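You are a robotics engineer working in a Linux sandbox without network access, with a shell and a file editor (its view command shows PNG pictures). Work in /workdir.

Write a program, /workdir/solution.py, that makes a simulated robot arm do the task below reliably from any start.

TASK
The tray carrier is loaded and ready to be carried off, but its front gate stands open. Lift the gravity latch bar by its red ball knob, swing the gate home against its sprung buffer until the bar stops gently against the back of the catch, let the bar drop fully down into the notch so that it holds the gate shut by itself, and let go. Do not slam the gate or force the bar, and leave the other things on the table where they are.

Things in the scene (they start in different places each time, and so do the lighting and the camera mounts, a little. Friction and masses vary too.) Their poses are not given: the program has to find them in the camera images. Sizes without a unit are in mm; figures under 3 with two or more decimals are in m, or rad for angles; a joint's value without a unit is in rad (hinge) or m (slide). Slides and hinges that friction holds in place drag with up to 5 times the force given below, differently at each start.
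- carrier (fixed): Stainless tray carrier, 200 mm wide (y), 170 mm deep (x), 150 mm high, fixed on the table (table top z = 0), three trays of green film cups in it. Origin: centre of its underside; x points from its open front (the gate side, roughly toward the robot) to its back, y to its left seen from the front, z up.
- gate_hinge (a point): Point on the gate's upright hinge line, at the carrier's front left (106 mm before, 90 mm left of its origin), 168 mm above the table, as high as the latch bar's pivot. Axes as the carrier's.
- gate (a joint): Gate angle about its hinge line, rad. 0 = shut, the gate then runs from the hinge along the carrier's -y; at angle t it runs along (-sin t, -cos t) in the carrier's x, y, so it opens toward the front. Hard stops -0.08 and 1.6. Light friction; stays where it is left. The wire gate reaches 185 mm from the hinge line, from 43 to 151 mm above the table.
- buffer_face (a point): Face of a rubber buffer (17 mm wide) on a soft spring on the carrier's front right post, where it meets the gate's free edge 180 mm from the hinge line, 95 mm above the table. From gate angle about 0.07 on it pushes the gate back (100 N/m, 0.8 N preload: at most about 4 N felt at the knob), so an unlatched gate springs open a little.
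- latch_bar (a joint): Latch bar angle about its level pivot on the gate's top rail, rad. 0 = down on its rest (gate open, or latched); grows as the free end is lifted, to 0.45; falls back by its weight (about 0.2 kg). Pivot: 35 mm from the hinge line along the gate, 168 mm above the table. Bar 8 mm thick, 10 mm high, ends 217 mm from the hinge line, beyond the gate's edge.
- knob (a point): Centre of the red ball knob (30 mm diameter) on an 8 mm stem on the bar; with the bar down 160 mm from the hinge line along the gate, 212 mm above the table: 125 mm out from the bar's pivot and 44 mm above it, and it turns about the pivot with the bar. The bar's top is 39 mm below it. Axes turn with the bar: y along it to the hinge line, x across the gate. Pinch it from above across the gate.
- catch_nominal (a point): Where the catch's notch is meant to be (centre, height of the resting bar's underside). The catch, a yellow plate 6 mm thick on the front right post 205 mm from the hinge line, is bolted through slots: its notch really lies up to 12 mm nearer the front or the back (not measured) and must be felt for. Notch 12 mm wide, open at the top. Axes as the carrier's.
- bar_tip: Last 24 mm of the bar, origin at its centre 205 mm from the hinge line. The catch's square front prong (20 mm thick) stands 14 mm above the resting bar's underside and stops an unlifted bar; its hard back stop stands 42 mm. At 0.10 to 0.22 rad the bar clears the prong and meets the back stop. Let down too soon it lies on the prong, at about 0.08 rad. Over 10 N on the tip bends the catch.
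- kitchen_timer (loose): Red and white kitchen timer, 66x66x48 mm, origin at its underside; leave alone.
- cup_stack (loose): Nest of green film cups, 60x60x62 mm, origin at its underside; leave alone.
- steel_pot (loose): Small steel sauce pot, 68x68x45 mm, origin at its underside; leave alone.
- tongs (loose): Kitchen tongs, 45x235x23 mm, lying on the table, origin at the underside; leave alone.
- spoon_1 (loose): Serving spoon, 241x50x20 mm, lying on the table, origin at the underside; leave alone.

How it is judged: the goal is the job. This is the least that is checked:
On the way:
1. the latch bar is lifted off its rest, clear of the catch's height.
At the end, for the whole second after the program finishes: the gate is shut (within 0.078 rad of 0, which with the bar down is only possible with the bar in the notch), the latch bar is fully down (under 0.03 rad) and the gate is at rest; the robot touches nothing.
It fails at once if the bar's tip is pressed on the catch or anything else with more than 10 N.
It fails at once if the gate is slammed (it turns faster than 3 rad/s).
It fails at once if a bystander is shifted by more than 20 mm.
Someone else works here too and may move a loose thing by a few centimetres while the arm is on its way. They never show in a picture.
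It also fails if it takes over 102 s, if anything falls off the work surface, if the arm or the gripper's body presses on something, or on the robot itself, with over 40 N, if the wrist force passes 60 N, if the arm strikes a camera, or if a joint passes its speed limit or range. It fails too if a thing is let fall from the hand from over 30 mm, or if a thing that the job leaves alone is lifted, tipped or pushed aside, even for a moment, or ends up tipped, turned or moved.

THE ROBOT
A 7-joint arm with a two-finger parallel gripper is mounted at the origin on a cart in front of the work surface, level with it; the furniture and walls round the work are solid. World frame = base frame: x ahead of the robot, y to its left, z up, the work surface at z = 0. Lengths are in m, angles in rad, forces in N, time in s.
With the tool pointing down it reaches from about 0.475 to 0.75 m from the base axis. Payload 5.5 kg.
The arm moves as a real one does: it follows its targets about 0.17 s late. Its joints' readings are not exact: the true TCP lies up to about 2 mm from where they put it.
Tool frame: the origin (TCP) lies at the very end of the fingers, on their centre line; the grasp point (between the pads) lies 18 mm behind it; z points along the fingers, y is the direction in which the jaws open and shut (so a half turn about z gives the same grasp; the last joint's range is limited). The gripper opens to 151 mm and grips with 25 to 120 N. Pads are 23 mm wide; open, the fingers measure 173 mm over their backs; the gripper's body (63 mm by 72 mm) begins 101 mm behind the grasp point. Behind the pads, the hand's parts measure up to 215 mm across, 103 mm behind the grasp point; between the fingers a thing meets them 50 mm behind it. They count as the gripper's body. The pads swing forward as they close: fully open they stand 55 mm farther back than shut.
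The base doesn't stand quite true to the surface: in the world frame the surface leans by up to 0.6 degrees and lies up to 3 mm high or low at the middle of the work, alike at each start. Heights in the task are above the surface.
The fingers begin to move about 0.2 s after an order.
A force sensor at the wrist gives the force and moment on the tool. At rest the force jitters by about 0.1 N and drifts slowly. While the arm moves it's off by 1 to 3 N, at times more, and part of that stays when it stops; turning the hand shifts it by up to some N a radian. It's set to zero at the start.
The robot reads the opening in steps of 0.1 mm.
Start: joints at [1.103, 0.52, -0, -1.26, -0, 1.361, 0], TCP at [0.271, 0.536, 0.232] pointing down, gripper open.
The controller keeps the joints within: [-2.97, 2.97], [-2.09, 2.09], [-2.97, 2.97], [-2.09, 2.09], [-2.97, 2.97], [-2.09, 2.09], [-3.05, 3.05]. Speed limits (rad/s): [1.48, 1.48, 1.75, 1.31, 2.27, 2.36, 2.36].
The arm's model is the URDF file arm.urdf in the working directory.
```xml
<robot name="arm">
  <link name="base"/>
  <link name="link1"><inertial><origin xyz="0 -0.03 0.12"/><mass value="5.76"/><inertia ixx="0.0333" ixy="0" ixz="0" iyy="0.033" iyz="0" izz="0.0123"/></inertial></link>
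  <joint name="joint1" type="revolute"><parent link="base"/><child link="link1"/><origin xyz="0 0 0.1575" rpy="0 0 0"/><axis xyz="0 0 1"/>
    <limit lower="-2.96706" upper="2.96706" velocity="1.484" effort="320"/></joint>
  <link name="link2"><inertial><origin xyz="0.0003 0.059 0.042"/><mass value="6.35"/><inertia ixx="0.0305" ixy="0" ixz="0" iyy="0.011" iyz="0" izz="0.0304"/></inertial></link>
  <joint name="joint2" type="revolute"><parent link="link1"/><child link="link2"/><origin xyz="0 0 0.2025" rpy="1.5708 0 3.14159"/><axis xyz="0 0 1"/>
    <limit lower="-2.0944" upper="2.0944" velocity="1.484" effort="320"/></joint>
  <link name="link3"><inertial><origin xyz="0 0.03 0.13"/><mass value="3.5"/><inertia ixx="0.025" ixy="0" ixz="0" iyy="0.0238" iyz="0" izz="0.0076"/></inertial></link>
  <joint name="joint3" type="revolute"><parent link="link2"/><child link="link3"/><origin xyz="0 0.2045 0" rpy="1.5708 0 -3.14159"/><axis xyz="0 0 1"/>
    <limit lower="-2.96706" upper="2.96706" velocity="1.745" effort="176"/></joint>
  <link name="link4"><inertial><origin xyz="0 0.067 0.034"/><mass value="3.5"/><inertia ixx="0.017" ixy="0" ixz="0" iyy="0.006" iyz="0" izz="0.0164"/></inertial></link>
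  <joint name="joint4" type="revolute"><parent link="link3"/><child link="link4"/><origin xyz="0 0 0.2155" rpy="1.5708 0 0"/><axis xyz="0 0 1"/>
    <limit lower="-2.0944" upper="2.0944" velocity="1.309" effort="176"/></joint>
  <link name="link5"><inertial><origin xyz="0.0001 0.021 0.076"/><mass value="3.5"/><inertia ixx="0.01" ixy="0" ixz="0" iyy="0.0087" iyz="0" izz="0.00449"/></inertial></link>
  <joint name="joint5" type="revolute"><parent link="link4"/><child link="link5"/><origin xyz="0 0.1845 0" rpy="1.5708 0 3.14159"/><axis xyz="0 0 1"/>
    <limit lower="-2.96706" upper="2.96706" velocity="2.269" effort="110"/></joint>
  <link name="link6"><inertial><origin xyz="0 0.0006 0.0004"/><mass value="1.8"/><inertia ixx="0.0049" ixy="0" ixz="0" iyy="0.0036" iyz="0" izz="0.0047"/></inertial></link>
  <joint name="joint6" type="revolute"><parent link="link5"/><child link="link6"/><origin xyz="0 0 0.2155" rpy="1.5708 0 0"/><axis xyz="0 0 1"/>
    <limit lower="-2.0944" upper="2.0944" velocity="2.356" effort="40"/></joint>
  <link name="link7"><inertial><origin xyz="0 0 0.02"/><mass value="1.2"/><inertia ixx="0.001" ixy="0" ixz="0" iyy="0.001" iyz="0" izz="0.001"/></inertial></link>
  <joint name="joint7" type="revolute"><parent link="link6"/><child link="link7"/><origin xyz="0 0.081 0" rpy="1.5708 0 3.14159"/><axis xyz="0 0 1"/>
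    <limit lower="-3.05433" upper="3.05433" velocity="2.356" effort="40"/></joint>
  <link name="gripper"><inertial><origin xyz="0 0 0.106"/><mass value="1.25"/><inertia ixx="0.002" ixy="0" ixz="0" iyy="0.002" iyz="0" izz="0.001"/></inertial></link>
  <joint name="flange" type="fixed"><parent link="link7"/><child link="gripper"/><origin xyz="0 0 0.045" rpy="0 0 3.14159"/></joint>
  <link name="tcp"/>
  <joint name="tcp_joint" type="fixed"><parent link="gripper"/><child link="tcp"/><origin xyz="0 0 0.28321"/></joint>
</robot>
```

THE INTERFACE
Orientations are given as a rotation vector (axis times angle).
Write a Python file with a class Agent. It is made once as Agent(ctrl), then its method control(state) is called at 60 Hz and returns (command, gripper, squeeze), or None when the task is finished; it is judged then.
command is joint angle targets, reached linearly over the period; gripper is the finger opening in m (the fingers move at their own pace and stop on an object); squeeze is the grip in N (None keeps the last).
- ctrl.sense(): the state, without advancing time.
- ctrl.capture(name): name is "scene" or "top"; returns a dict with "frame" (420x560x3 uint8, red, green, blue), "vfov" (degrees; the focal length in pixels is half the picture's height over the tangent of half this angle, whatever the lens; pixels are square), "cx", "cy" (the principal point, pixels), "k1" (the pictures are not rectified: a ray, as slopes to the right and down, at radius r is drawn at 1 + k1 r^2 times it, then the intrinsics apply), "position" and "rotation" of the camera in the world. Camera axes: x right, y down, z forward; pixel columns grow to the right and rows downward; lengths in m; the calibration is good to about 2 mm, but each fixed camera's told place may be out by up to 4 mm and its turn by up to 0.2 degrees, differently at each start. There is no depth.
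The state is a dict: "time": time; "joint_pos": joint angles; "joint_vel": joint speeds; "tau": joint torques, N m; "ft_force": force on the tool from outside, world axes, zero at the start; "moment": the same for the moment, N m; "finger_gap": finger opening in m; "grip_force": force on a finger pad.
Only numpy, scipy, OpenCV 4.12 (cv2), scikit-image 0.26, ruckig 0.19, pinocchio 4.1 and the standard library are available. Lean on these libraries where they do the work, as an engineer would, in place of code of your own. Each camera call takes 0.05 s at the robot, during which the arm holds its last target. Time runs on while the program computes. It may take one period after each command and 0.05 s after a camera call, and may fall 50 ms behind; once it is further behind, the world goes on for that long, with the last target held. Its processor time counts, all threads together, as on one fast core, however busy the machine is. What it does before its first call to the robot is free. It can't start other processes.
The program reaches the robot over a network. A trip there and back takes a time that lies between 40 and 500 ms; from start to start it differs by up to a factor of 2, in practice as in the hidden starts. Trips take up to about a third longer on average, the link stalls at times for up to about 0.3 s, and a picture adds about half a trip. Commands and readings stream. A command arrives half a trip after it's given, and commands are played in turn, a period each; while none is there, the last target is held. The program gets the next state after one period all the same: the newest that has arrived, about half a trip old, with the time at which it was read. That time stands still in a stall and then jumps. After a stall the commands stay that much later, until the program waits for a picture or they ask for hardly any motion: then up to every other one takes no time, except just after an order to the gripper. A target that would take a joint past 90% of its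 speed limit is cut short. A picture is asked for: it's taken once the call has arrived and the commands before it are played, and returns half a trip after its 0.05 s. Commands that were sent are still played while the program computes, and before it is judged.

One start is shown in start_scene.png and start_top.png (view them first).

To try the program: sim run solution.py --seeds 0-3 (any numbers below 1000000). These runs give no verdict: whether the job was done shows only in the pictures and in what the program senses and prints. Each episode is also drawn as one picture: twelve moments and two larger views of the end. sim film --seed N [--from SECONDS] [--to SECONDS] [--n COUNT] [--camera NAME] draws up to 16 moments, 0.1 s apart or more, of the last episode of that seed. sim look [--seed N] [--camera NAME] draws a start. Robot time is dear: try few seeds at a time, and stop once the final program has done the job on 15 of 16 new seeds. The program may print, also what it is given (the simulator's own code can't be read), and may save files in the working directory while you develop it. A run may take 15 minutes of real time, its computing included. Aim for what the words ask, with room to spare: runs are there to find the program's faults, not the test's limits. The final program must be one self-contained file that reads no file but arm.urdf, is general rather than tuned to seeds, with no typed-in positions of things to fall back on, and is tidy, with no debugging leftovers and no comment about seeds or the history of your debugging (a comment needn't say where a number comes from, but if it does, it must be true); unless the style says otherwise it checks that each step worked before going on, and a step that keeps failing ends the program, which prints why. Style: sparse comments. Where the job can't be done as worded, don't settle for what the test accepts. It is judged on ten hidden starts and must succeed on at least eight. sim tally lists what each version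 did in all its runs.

View /workdir/start_scene.png

View /workdir/start_top.png

```bash
cd /workdir; ls -la; sim --help; sim run --help; sim look --help; nproc; python3 -c "import matplotlib; print(matplotlib.__version__)"
```

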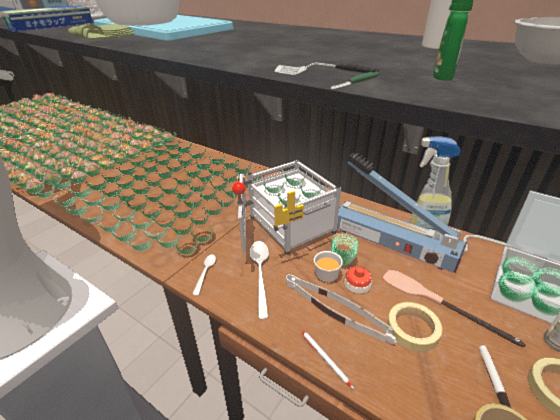

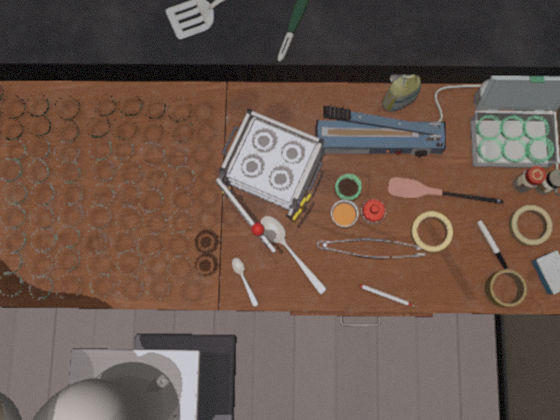

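```text
total 832
drwxr-xr-x  3 agent agent   4096 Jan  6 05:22 .
drwxr-xr-x 23 root  root    4096 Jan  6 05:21 ..
-rw-r--r--  1 agent agent   3295 Jan  1  1970 arm.urdf
drwxr-xr-x  2 agent agent   4096 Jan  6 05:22 pics
-rw-r--r--  1 agent agent 423115 Jan  1  1970 start_scene.png
-rw-r--r--  1 agent agent 407693 Jan  1  1970 start_top.png
usage: sim [-h] {run,look,film,tally} ...

positional arguments:
  {run,look,film,tally}

options:
  -h, --help            show this help message and exit
usage: sim run [-h] [--seeds SEEDS] [--film] program

positional arguments:
  program

options:
  -h, --help     show this help message and exit
  --seeds SEEDS
  --film
usage: sim look [-h] [--seed SEED] [--camera CAMERA]

options:
  -h, --help       show this help message and exit
  --seed SEED
  --camera CAMERA
4
Traceback (most recent call last):
  File "<string>", line 1, in <module>
    import matplotlib; print(matplotlib.__version__)
    ^^^^^^^^^^^^^^^^^
ModuleNotFoundError: No module named 'matplotlib'
```

```bash
cd /workdir; mkdir -p data; cat > cap.py <<'E'
import numpy as np, pickle, time, os
class Agent:
    def __init__(s, ctrl):
        s.c=ctrl
    def control(s, st):
        print({k:np.round(v,3) for k,v in st.items()})
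        out={}
        for n in ("scene","top"):
            out[n]=s.c.capture(n)
            print(n,{k:v for k,v in out[n].items() if k!='frame'}, s.c.sense()['time'])
        out['top2']=s.c.capture('top')
        k=len(os.listdir('/workdir/data'))
        pickle.dump(out,open(f'/workdir/data/c{k}_{os.getpid()}.pkl','wb'))
        return None
E
sim run cap.py --seeds 0-3; ls data pics; sim look --seed 5; sim tally
```

```text
seed 0: ran (2.22 s)
  peaks (forces smoothed over 0.04 s; joint_speed as a share of its limit): {'wrist_N': 0.07, 'joint_speed': 0.0}
  printed:
    {'time': np.float64(0.0), 'joint_pos': array([ 1.103,  0.52 ,  0.   , -1.26 , -0.   ,  1.361,  0.   ]), 'joint_vel': array([-0.001, -0.   , -0.001,  0.   ,  0.   ,  0.001, -0.   ]), 'tau': array([-5.5500e-01, -5.7912e+01, -6.8300e-01,  2.7313e+01, -7.2400e-01,
            4.0000e-03,  9.0000e-03]), 'ft_force': array([0., 0., 0.]), 'moment': array([-0.004, -0.003, -0.006]), 'grip_force': np.float64(0.0), 'finger_gap': np.float64(0.151)}
    scene {'vfov': 61.956855633308635, 'cx': 280.49550135941456, 'cy': 210.66144769521418, 'k1': 0.02637927615836294, 'position': array([-0.07670617, -0.78454087,  0.61507373]), 'rotation': array([-1.94032434,  1.09602218, -0.53005558])} 0.2
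    top {'vfov': 40.125364577368366, 'cx': 293.62287262061295, 'cy': 202.10796251943287, 'k1': -0.018209537747980332, 'position': array([ 0.26971404, -0.3813381 ,  1.43381271]), 'rotation': array([-2.12439211,  2.1163757 , -0.1995611 ])} 0.525
seed 1: ran (2.13 s)
  peaks (forces smoothed over 0.04 s; joint_speed as a share of its limit): {'wrist_N': 0.07, 'joint_speed': 0.0}
  printed:
    {'time': np.float64(0.0), 'joint_pos': array([ 1.103,  0.52 ,  0.   , -1.26 ,  0.   ,  1.361, -0.   ]), 'joint_vel': array([-0.001,  0.   ,  0.001,  0.001,  0.   ,  0.   ,  0.   ]), 'tau': array([-5.5300e-01, -5.7903e+01, -6.7800e-01,  2.7324e+01, -7.1600e-01,
            8.0000e-03,  9.0000e-03]), 'ft_force': array([0., 0., 0.]), 'moment': array([ 0.006, -0.014,  0.004]), 'grip_force': np.float64(0.0), 'finger_gap': np.float64(0.151)}
    scene {'vfov': 61.956855633308635, 'cx': 280.49550135941456, 'cy': 210.66144769521418, 'k1': 0.02637927615836294, 'position': array([-0.06136352, -0.76676211,  0.6196201 ]), 'rotation': array([-1.94978977,  1.07302713, -0.55112042])} 0.2083
    top {'vfov': 40.125364577368366, 'cx': 293.62287262061295, 'cy': 202.10796251943287, 'k1': -0.018209537747980332, 'position': array([ 0.2719402 , -0.39276961,  1.4308441 ]), 'rotation': array([-2.11530767,  2.15606481, -0.17903287])} 0.4583
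seed 2: ran (2.15 s)
  peaks (forces smoothed over 0.04 s; joint_speed as a share of its limit): {'wrist_N': 0.07, 'joint_speed': 0.0}
  printed:
    {'time': np.float64(0.0), 'joint_pos': array([ 1.103,  0.52 ,  0.   , -1.26 , -0.   ,  1.361,  0.   ]), 'joint_vel': array([ 0.   ,  0.001,  0.   , -0.   ,  0.   , -0.   , -0.   ]), 'tau': array([-5.5500e-01, -5.7912e+01, -6.9200e-01,  2.7313e+01, -7.2200e-01,
            5.0000e-03, -2.0000e-03]), 'ft_force': array([0., 0., 0.]), 'moment': array([ 0.002,  0.008, -0.004]), 'grip_force': np.float64(0.0), 'finger_gap': np.float64(0.151)}
    scene {'vfov': 61.956855633308635, 'cx': 280.49550135941456, 'cy': 210.66144769521418, 'k1': 0.02637927615836294, 'position': array([-0.08064495, -0.78650304,  0.62567162]), 'rotation': array([-1.96472037,  1.07500291, -0.55131769])} 0.2583
    top {'vfov': 40.125364577368366, 'cx': 293.62287262061295, 'cy': 202.10796251943287, 'k1': -0.018209537747980332, 'position': array([ 0.25667377, -0.39946559,  1.45757064]), 'rotation': array([-2.08856271,  2.1518941 , -0.18548161])} 0.5167
seed 3: ran (2.39 s)
  peaks (forces smoothed over 0.04 s; joint_speed as a share of its limit): {'wrist_N': 0.07, 'joint_speed': 0.0}
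  printed:
    {'time': np.float64(0.0), 'joint_pos': array([ 1.103,  0.52 , -0.   , -1.26 ,  0.   ,  1.361,  0.   ]), 'joint_vel': array([-0.   ,  0.001, -0.   , -0.   , -0.   , -0.001, -0.   ]), 'tau': array([-5.4500e-01, -5.7908e+01, -6.8700e-01,  2.7304e+01, -7.2200e-01,
            1.0000e-02,  1.0000e-02]), 'ft_force': array([0., 0., 0.]), 'moment': array([-0.004, -0.006, -0.009]), 'grip_force': np.float64(0.0), 'finger_gap': np.float64(0.151)}
    scene {'vfov': 61.956855633308635, 'cx': 280.49550135941456, 'cy': 210.66144769521418, 'k1': 0.02637927615836294, 'position': array([-0.07170963, -0.77529829,  0.62977274]), 'rotation': array([-1.98039337,  1.02064899, -0.55426641])} 0.275
    top {'vfov': 40.125364577368366, 'cx': 293.62287262061295, 'cy': 202.10796251943287, 'k1': -0.018209537747980332, 'position': array([ 0.27211874, -0.39999357,  1.4527823 ]), 'rotation': array([-2.11247039,  2.14095464, -0.17361302])} 0.625
4 run
data:
c0_918.pkl
c1_914.pkl
c2_915.pkl
c3_916.pkl

pics:
picture: /workdir/pics/look_1.png
version 1, cap.py: 4 runs, on seeds 0-3; peak wrist force 0 N, highest fall 0 mm, largest shift of a thing to be left alone 0 mm
The program as it stands hasn't run.
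```

```bash
cd /workdir; cat > v.py <<'E'
import pickle,glob,cv2,numpy as np
fs=sorted(glob.glob('data/c*.pkl'))
T=[];S=[]
for f in fs:
    d=pickle.load(open(f,'rb'))
    T.append(d['top']['frame']);S.append(d['scene']['frame']); print(f,d['top']['position'],np.abs(d['top']['frame'].astype(int)-d['top2']['frame']).mean())
g=lambda T:np.vstack([np.hstack(T[:2]),np.hstack(T[2:4])])[...,::-1]
cv2.imwrite('t.png',g(T));cv2.imwrite('s.png',g(S))
cv2.imwrite('tz.png',g([cv2.resize(t[80:300,170:390],None,fx=4,fy=4,interpolation=cv2.INTER_CUBIC) for t in T]))
cv2.imwrite('sz.png',g([cv2.resize(t[120:300,190:390],None,fx=4.5,fy=4.5,interpolation=cv2.INTER_CUBIC) for t in S]))
E
python3 v.py; python3 -c "
import cv2;print(cv2.imread('/workdir/pics/look_1.png').shape)"
```

View /workdir/tz.png

View /workdir/sz.png

View /workdir/pics/look_1.png

```text
data/c0_918.pkl [ 0.2719402  -0.39276961  1.4308441 ] 3.1016751700680274
data/c1_914.pkl [ 0.26971404 -0.3813381   1.43381271] 2.942543934240363
data/c2_915.pkl [ 0.25667377 -0.39946559  1.45757064] 3.0154095804988663
data/c3_916.pkl [ 0.27211874 -0.39999357  1.4527823 ] 3.013768424036281
(420, 560, 3)
```

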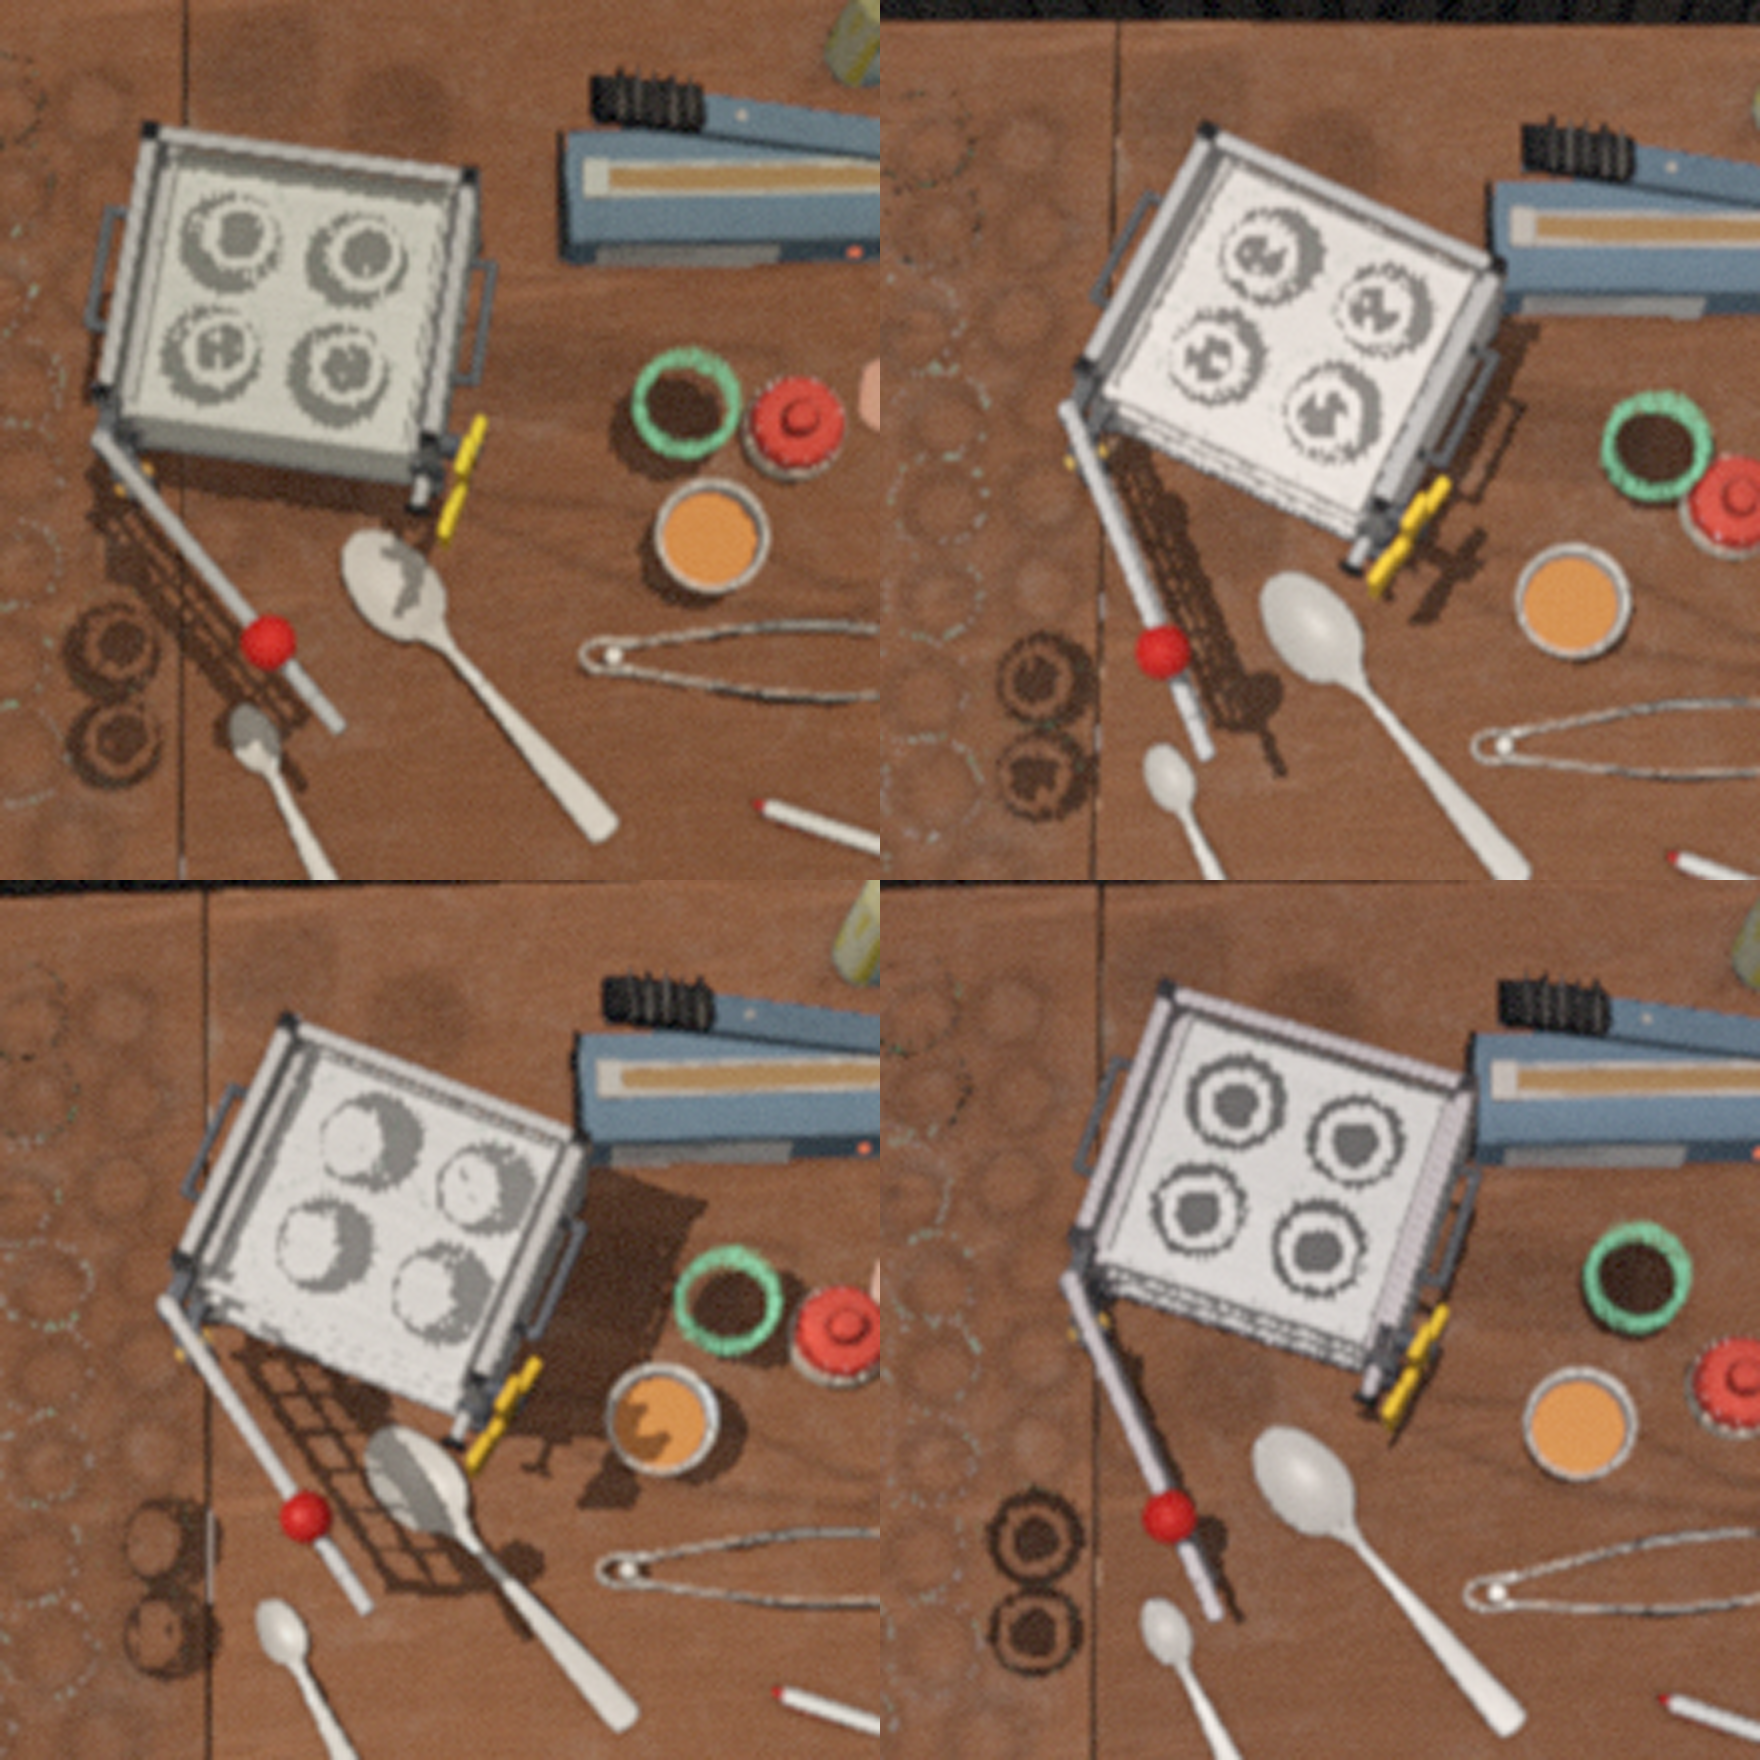

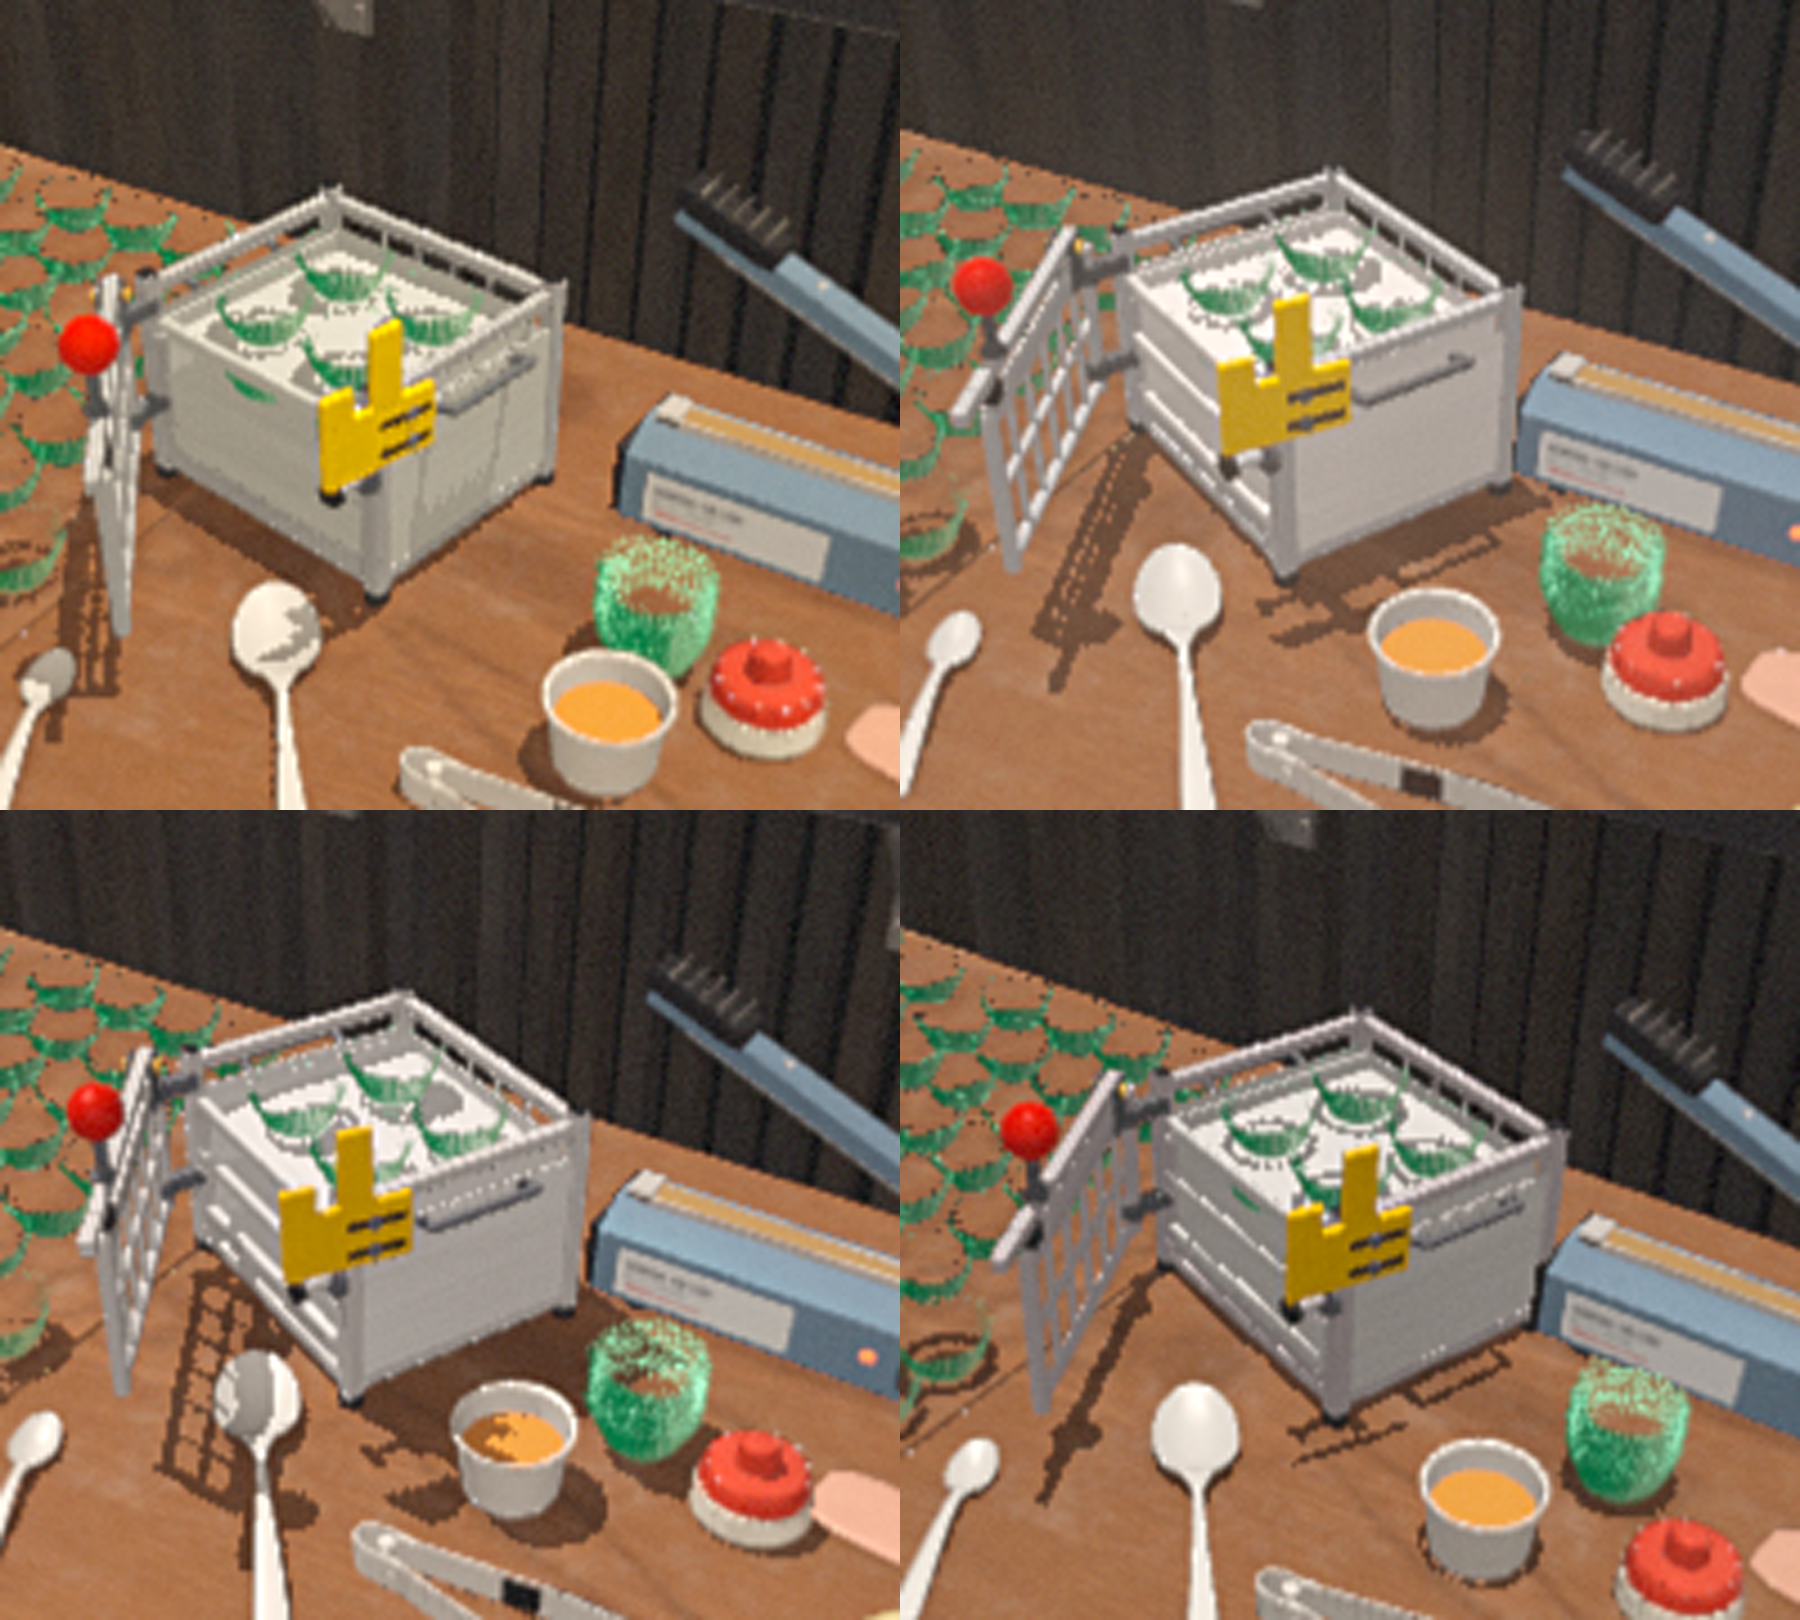

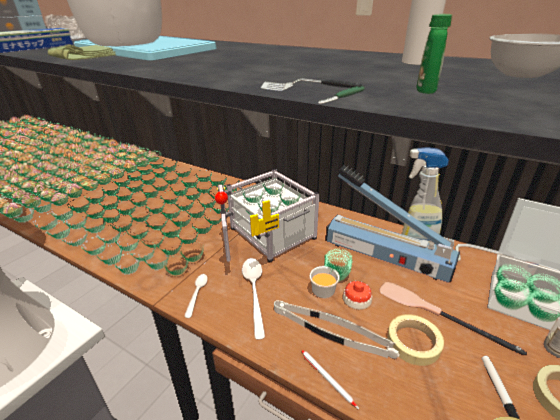

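```bash
cd /workdir; cat > g.py <<'E'
import pickle,glob,cv2,numpy as np
from scipy.spatial.transform import Rotation as Ro
from scipy import ndimage as ni
class Cam:
    def __init__(s,d):
        s.im=d['frame'].astype(np.float32); s.f=210/np.tan(np.radians(d['vfov'])/2); s.c=np.array([d['cx'],d['cy']]); s.k=d['k1']; s.p=np.array(d['position']); s.R=Ro.from_rotvec(d['rotation']).as_matrix()
    def proj(s,P):
        q=(np.asarray(P)-s.p)@s.R; u=q[...,:2]/q[...,2:]; return s.c+s.f*u*(1+s.k*(u*u).sum(-1,keepdims=True))
    def ray(s,px):
        d=(np.asarray(px)-s.c)/s.f;u=d
        for _ in range(5):u=d/(1+s.k*(u@u))
        r=s.R@np.r_[u,1];return r/np.linalg.norm(r)
    def at(s,px,z):
        r=s.ray(px);return s.p+r*(z-s.p[2])/r[2]
    def warp(s,P):
        u=s.proj(P).astype(np.float32);return cv2.remap(s.im,u[...,0],u[...,1],cv2.INTER_CUBIC)
def blobs(m):
    n,l,st,c=cv2.connectedComponentsWithStats(m.astype(np.uint8));return [(c[i],st[i,4]) for i in range(1,n) if st[i,4]>15]
if __name__=='__main__':
  out=[]
  for f in sorted(glob.glob('data/c*.pkl')):
    d=pickle.load(open(f,'rb'));T=Cam(d['top']);S=Cam(d['scene'])
    B=[]
    for c in (T,S):
        r,g,b=np.moveaxis(c.im,2,0)
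        B.append(blobs((r>2.8*np.maximum(g,b))&(r>70)))
        print('red',[(np.round(x,1),a) for x,a in B[-1]])
        print('yel',[(np.round(x,1),a) for x,a in blobs((np.minimum(r,g)>2.5*b)&(g>.7*r)&(r>g*.95)&(r>80))])
    for a,_ in B[0]:
        for b,_ in B[1]:
            r1,r2=T.ray(a),S.ray(b);t=np.linalg.lstsq(np.c_[r1,-r2],S.p-T.p,rcond=None)[0]
            P1,P2=T.p+t[0]*r1,S.p+t[1]*r2
            if np.linalg.norm(P1-P2)<.015 and abs(P1[2]-.212)<.03: print('K',P1,P2,T.at(a,.212),S.at(b,.212));K=T.at(a,.212);ka=a
    x,y=np.meshgrid(np.linspace(.3,-.1,800),np.linspace(.2,-.2,800),indexing='ij')
    out.append(T.warp(np.dstack([x+K[0],y+K[1],0*x+.173])))
  cv2.imwrite('o.png',np.vstack([np.hstack(out[:2]),np.hstack(out[2:])])[...,::-1])
E
python3 g.py
```

View /workdir/o.png

```text
red [(array([528.6, 168.1]), np.int32(34)), (array([368.5, 186.6]), np.int32(30)), (array([236.7, 240.2]), np.int32(138))]
yel [(array([284.7, 200.2]), np.int32(124))]
red [(array([209.1, 196.1]), np.int32(131)), (array([401.7, 254.6]), np.int32(30)), (array([358.9, 272.9]), np.int32(209))]
yel [(array([272.2, 212.2]), np.int32(506))]
K [ 0.39561305 -0.27437569  0.21382343] [ 0.40010269 -0.27858041  0.21387062] [ 0.39579835 -0.2741983   0.212     ] [ 0.40223018 -0.27632975  0.212     ]
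red [(array([539.3, 184.5]), np.int32(30)), (array([240.3, 242.5]), np.int32(132))]
yel [(array([301.6, 213. ]), np.int32(152))]
red [(array([207.8, 183.2]), np.int32(118)), (array([399.4, 242.9]), np.int32(18)), (array([352.9, 270.2]), np.int32(21)), (array([557.3, 295.4]), np.int32(50))]
yel [(array([273.7, 205.3]), np.int32(494))]
K [ 0.41633013 -0.26440949  0.21553617] [ 0.41503441 -0.26321925  0.21549447] [ 0.4167557  -0.26407009  0.212     ] [ 0.41933486 -0.2586601   0.212     ]
red [(array([528.9, 169. ]), np.int32(32)), (array([382.2, 194.1]), np.int32(20)), (array([246. , 238.9]), np.int32(116))]
yel [(array([295.3, 213. ]), np.int32(130))]
red [(array([210.5, 186.6]), np.int32(119)), (array([392.6, 245.7]), np.int32(29)), (array([358.6, 264.6]), np.int32(80)), (array([357.1, 272.5]), np.int32(106)), (array([548.8, 306.7]), np.int32(191))]
yel [(array([265.3, 209.9]), np.int32(508))]
K [ 0.41060763 -0.28464649  0.2125515 ] [ 0.4063828  -0.28070848  0.21239231] [ 0.41067582 -0.28459563  0.212     ] [ 0.40684512 -0.28022834  0.212     ]
red [(array([532.9, 172.6]), np.int32(24)), (array([383.4, 205.9]), np.int32(17)), (array([241.9, 238.9]), np.int32(130))]
yel [(array([303. , 201.1]), np.int32(127))]
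red [(array([218.3, 190.8]), np.int32(127)), (array([404., 259.]), np.int32(29)), (array([363.9, 284.2]), np.int32(69)), (array([361.3, 292.5]), np.int32(112)), (array([558.4, 324.1]), np.int32(18))]
yel [(array([288. , 213.9]), np.int32(489))]
K [ 0.40884192 -0.27645788  0.21572254] [ 0.40661073 -0.27435793  0.21568565] [ 0.40925335 -0.27608614  0.212     ] [ 0.4108681  -0.26989924  0.212     ]
[ WARN:0@0.506] global loadsave.cpp:1063 imwrite_ Unsupported depth image for selected encoder is fallbacked to CV_8U.
```

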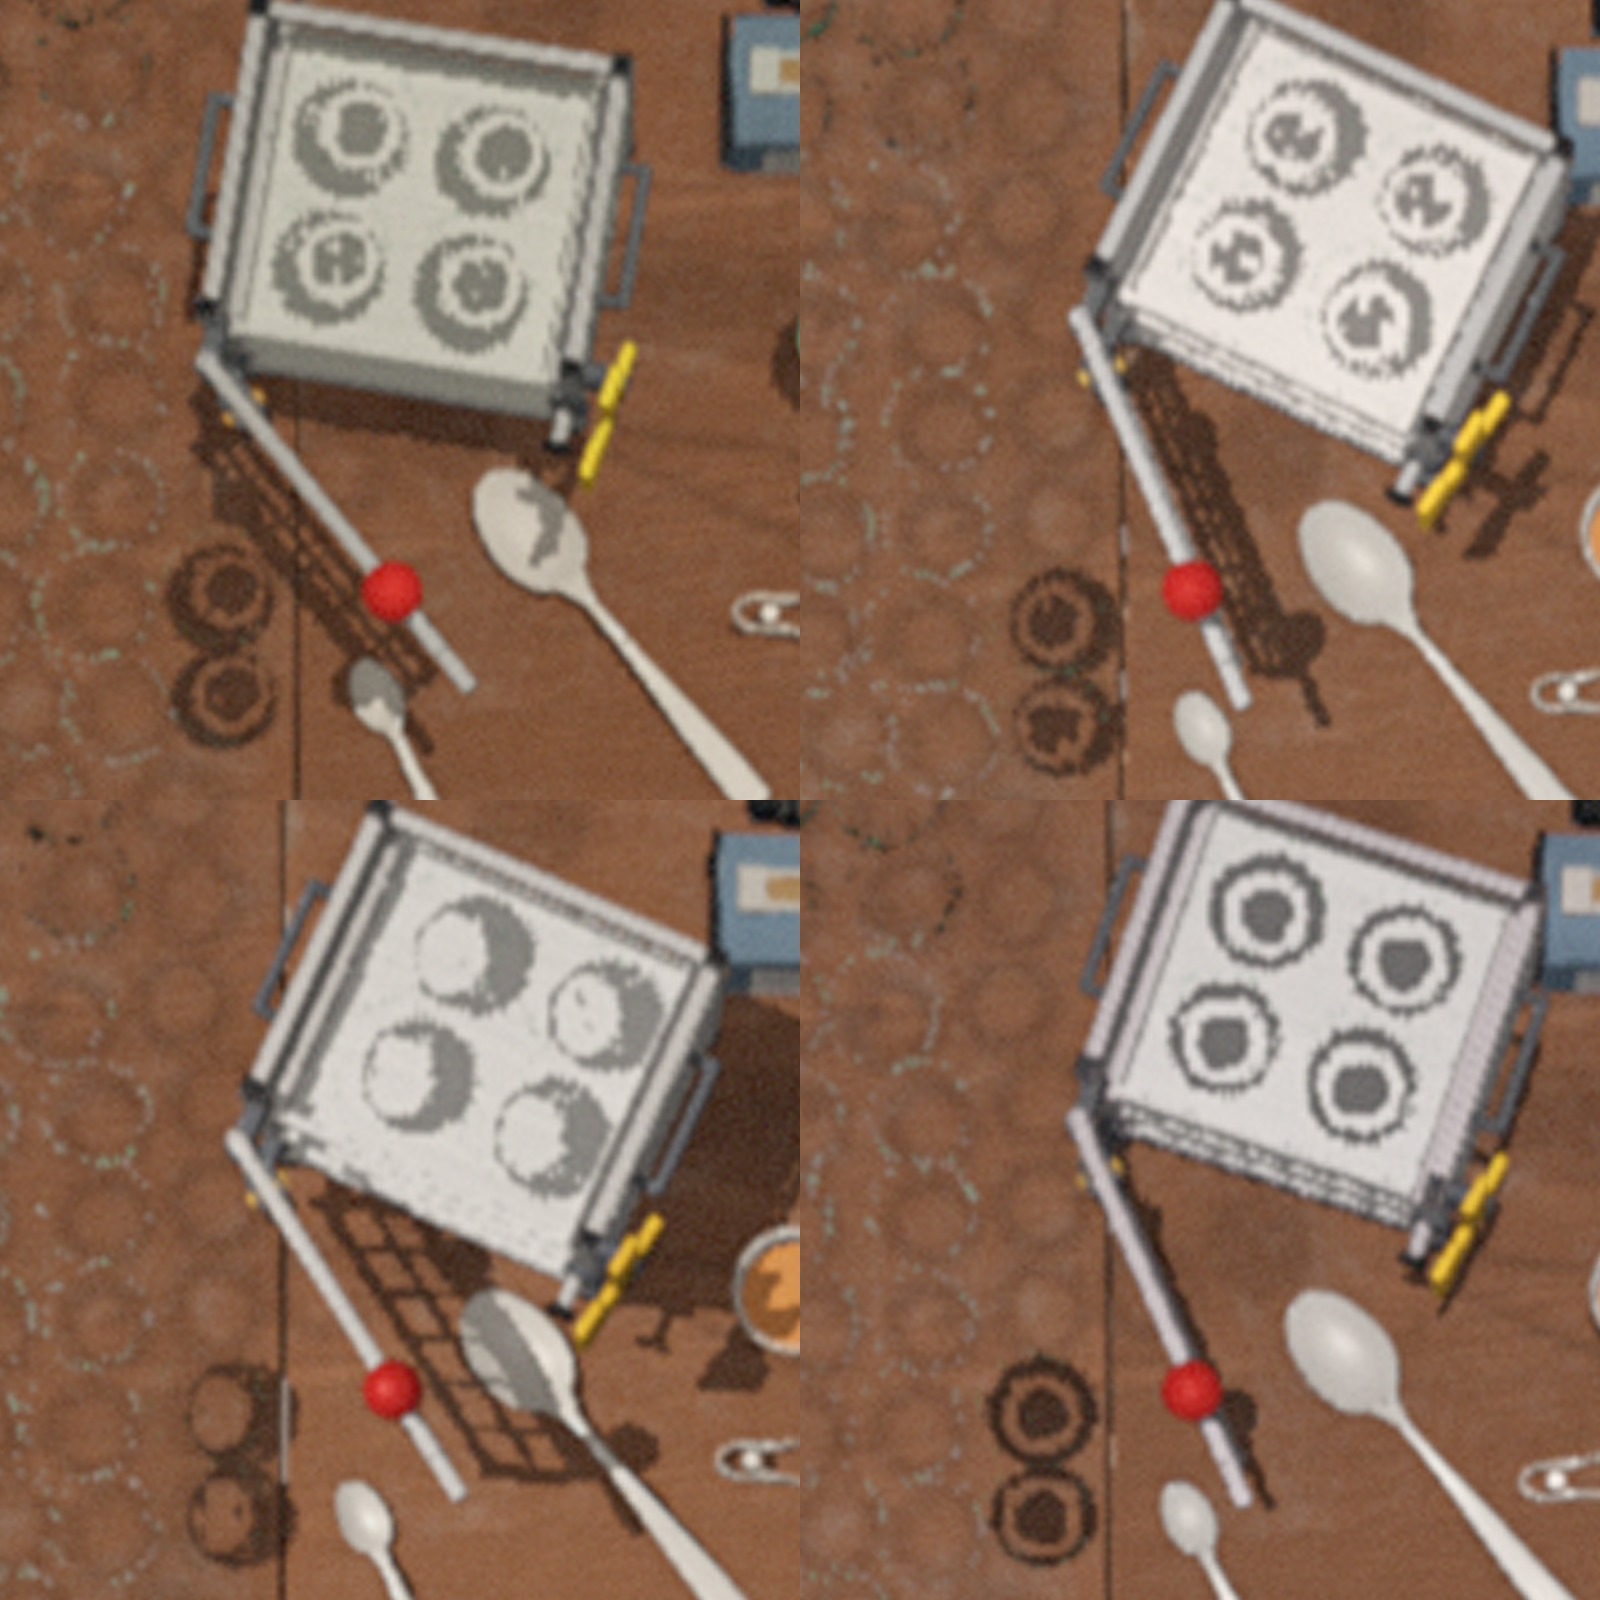

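```bash
cd /workdir; mkdir -p looks; for s in $(seq 10 29); do for c in top scene; do p=$(sim look --seed $s --camera $c | awk '{print $2}'); cp $p looks/${c}_$s.png; done; done; python3 -c "
import cv2,numpy as np
for c,sl in (('top',np.s_[80:300,170:390]),('scene',np.s_[110:300,160:380])):
    I=[cv2.resize(cv2.imread(f'looks/{c}_{s}.png')[sl],None,fx=1.7,fy=1.7) for s in range(10,30)]
    cv2.imwrite(c+'_m.png',np.vstack([np.hstack(I[i:i+5]) for i in range(0,20,5)]))
"
```

View /workdir/top_m.png

View /workdir/scene_m.png

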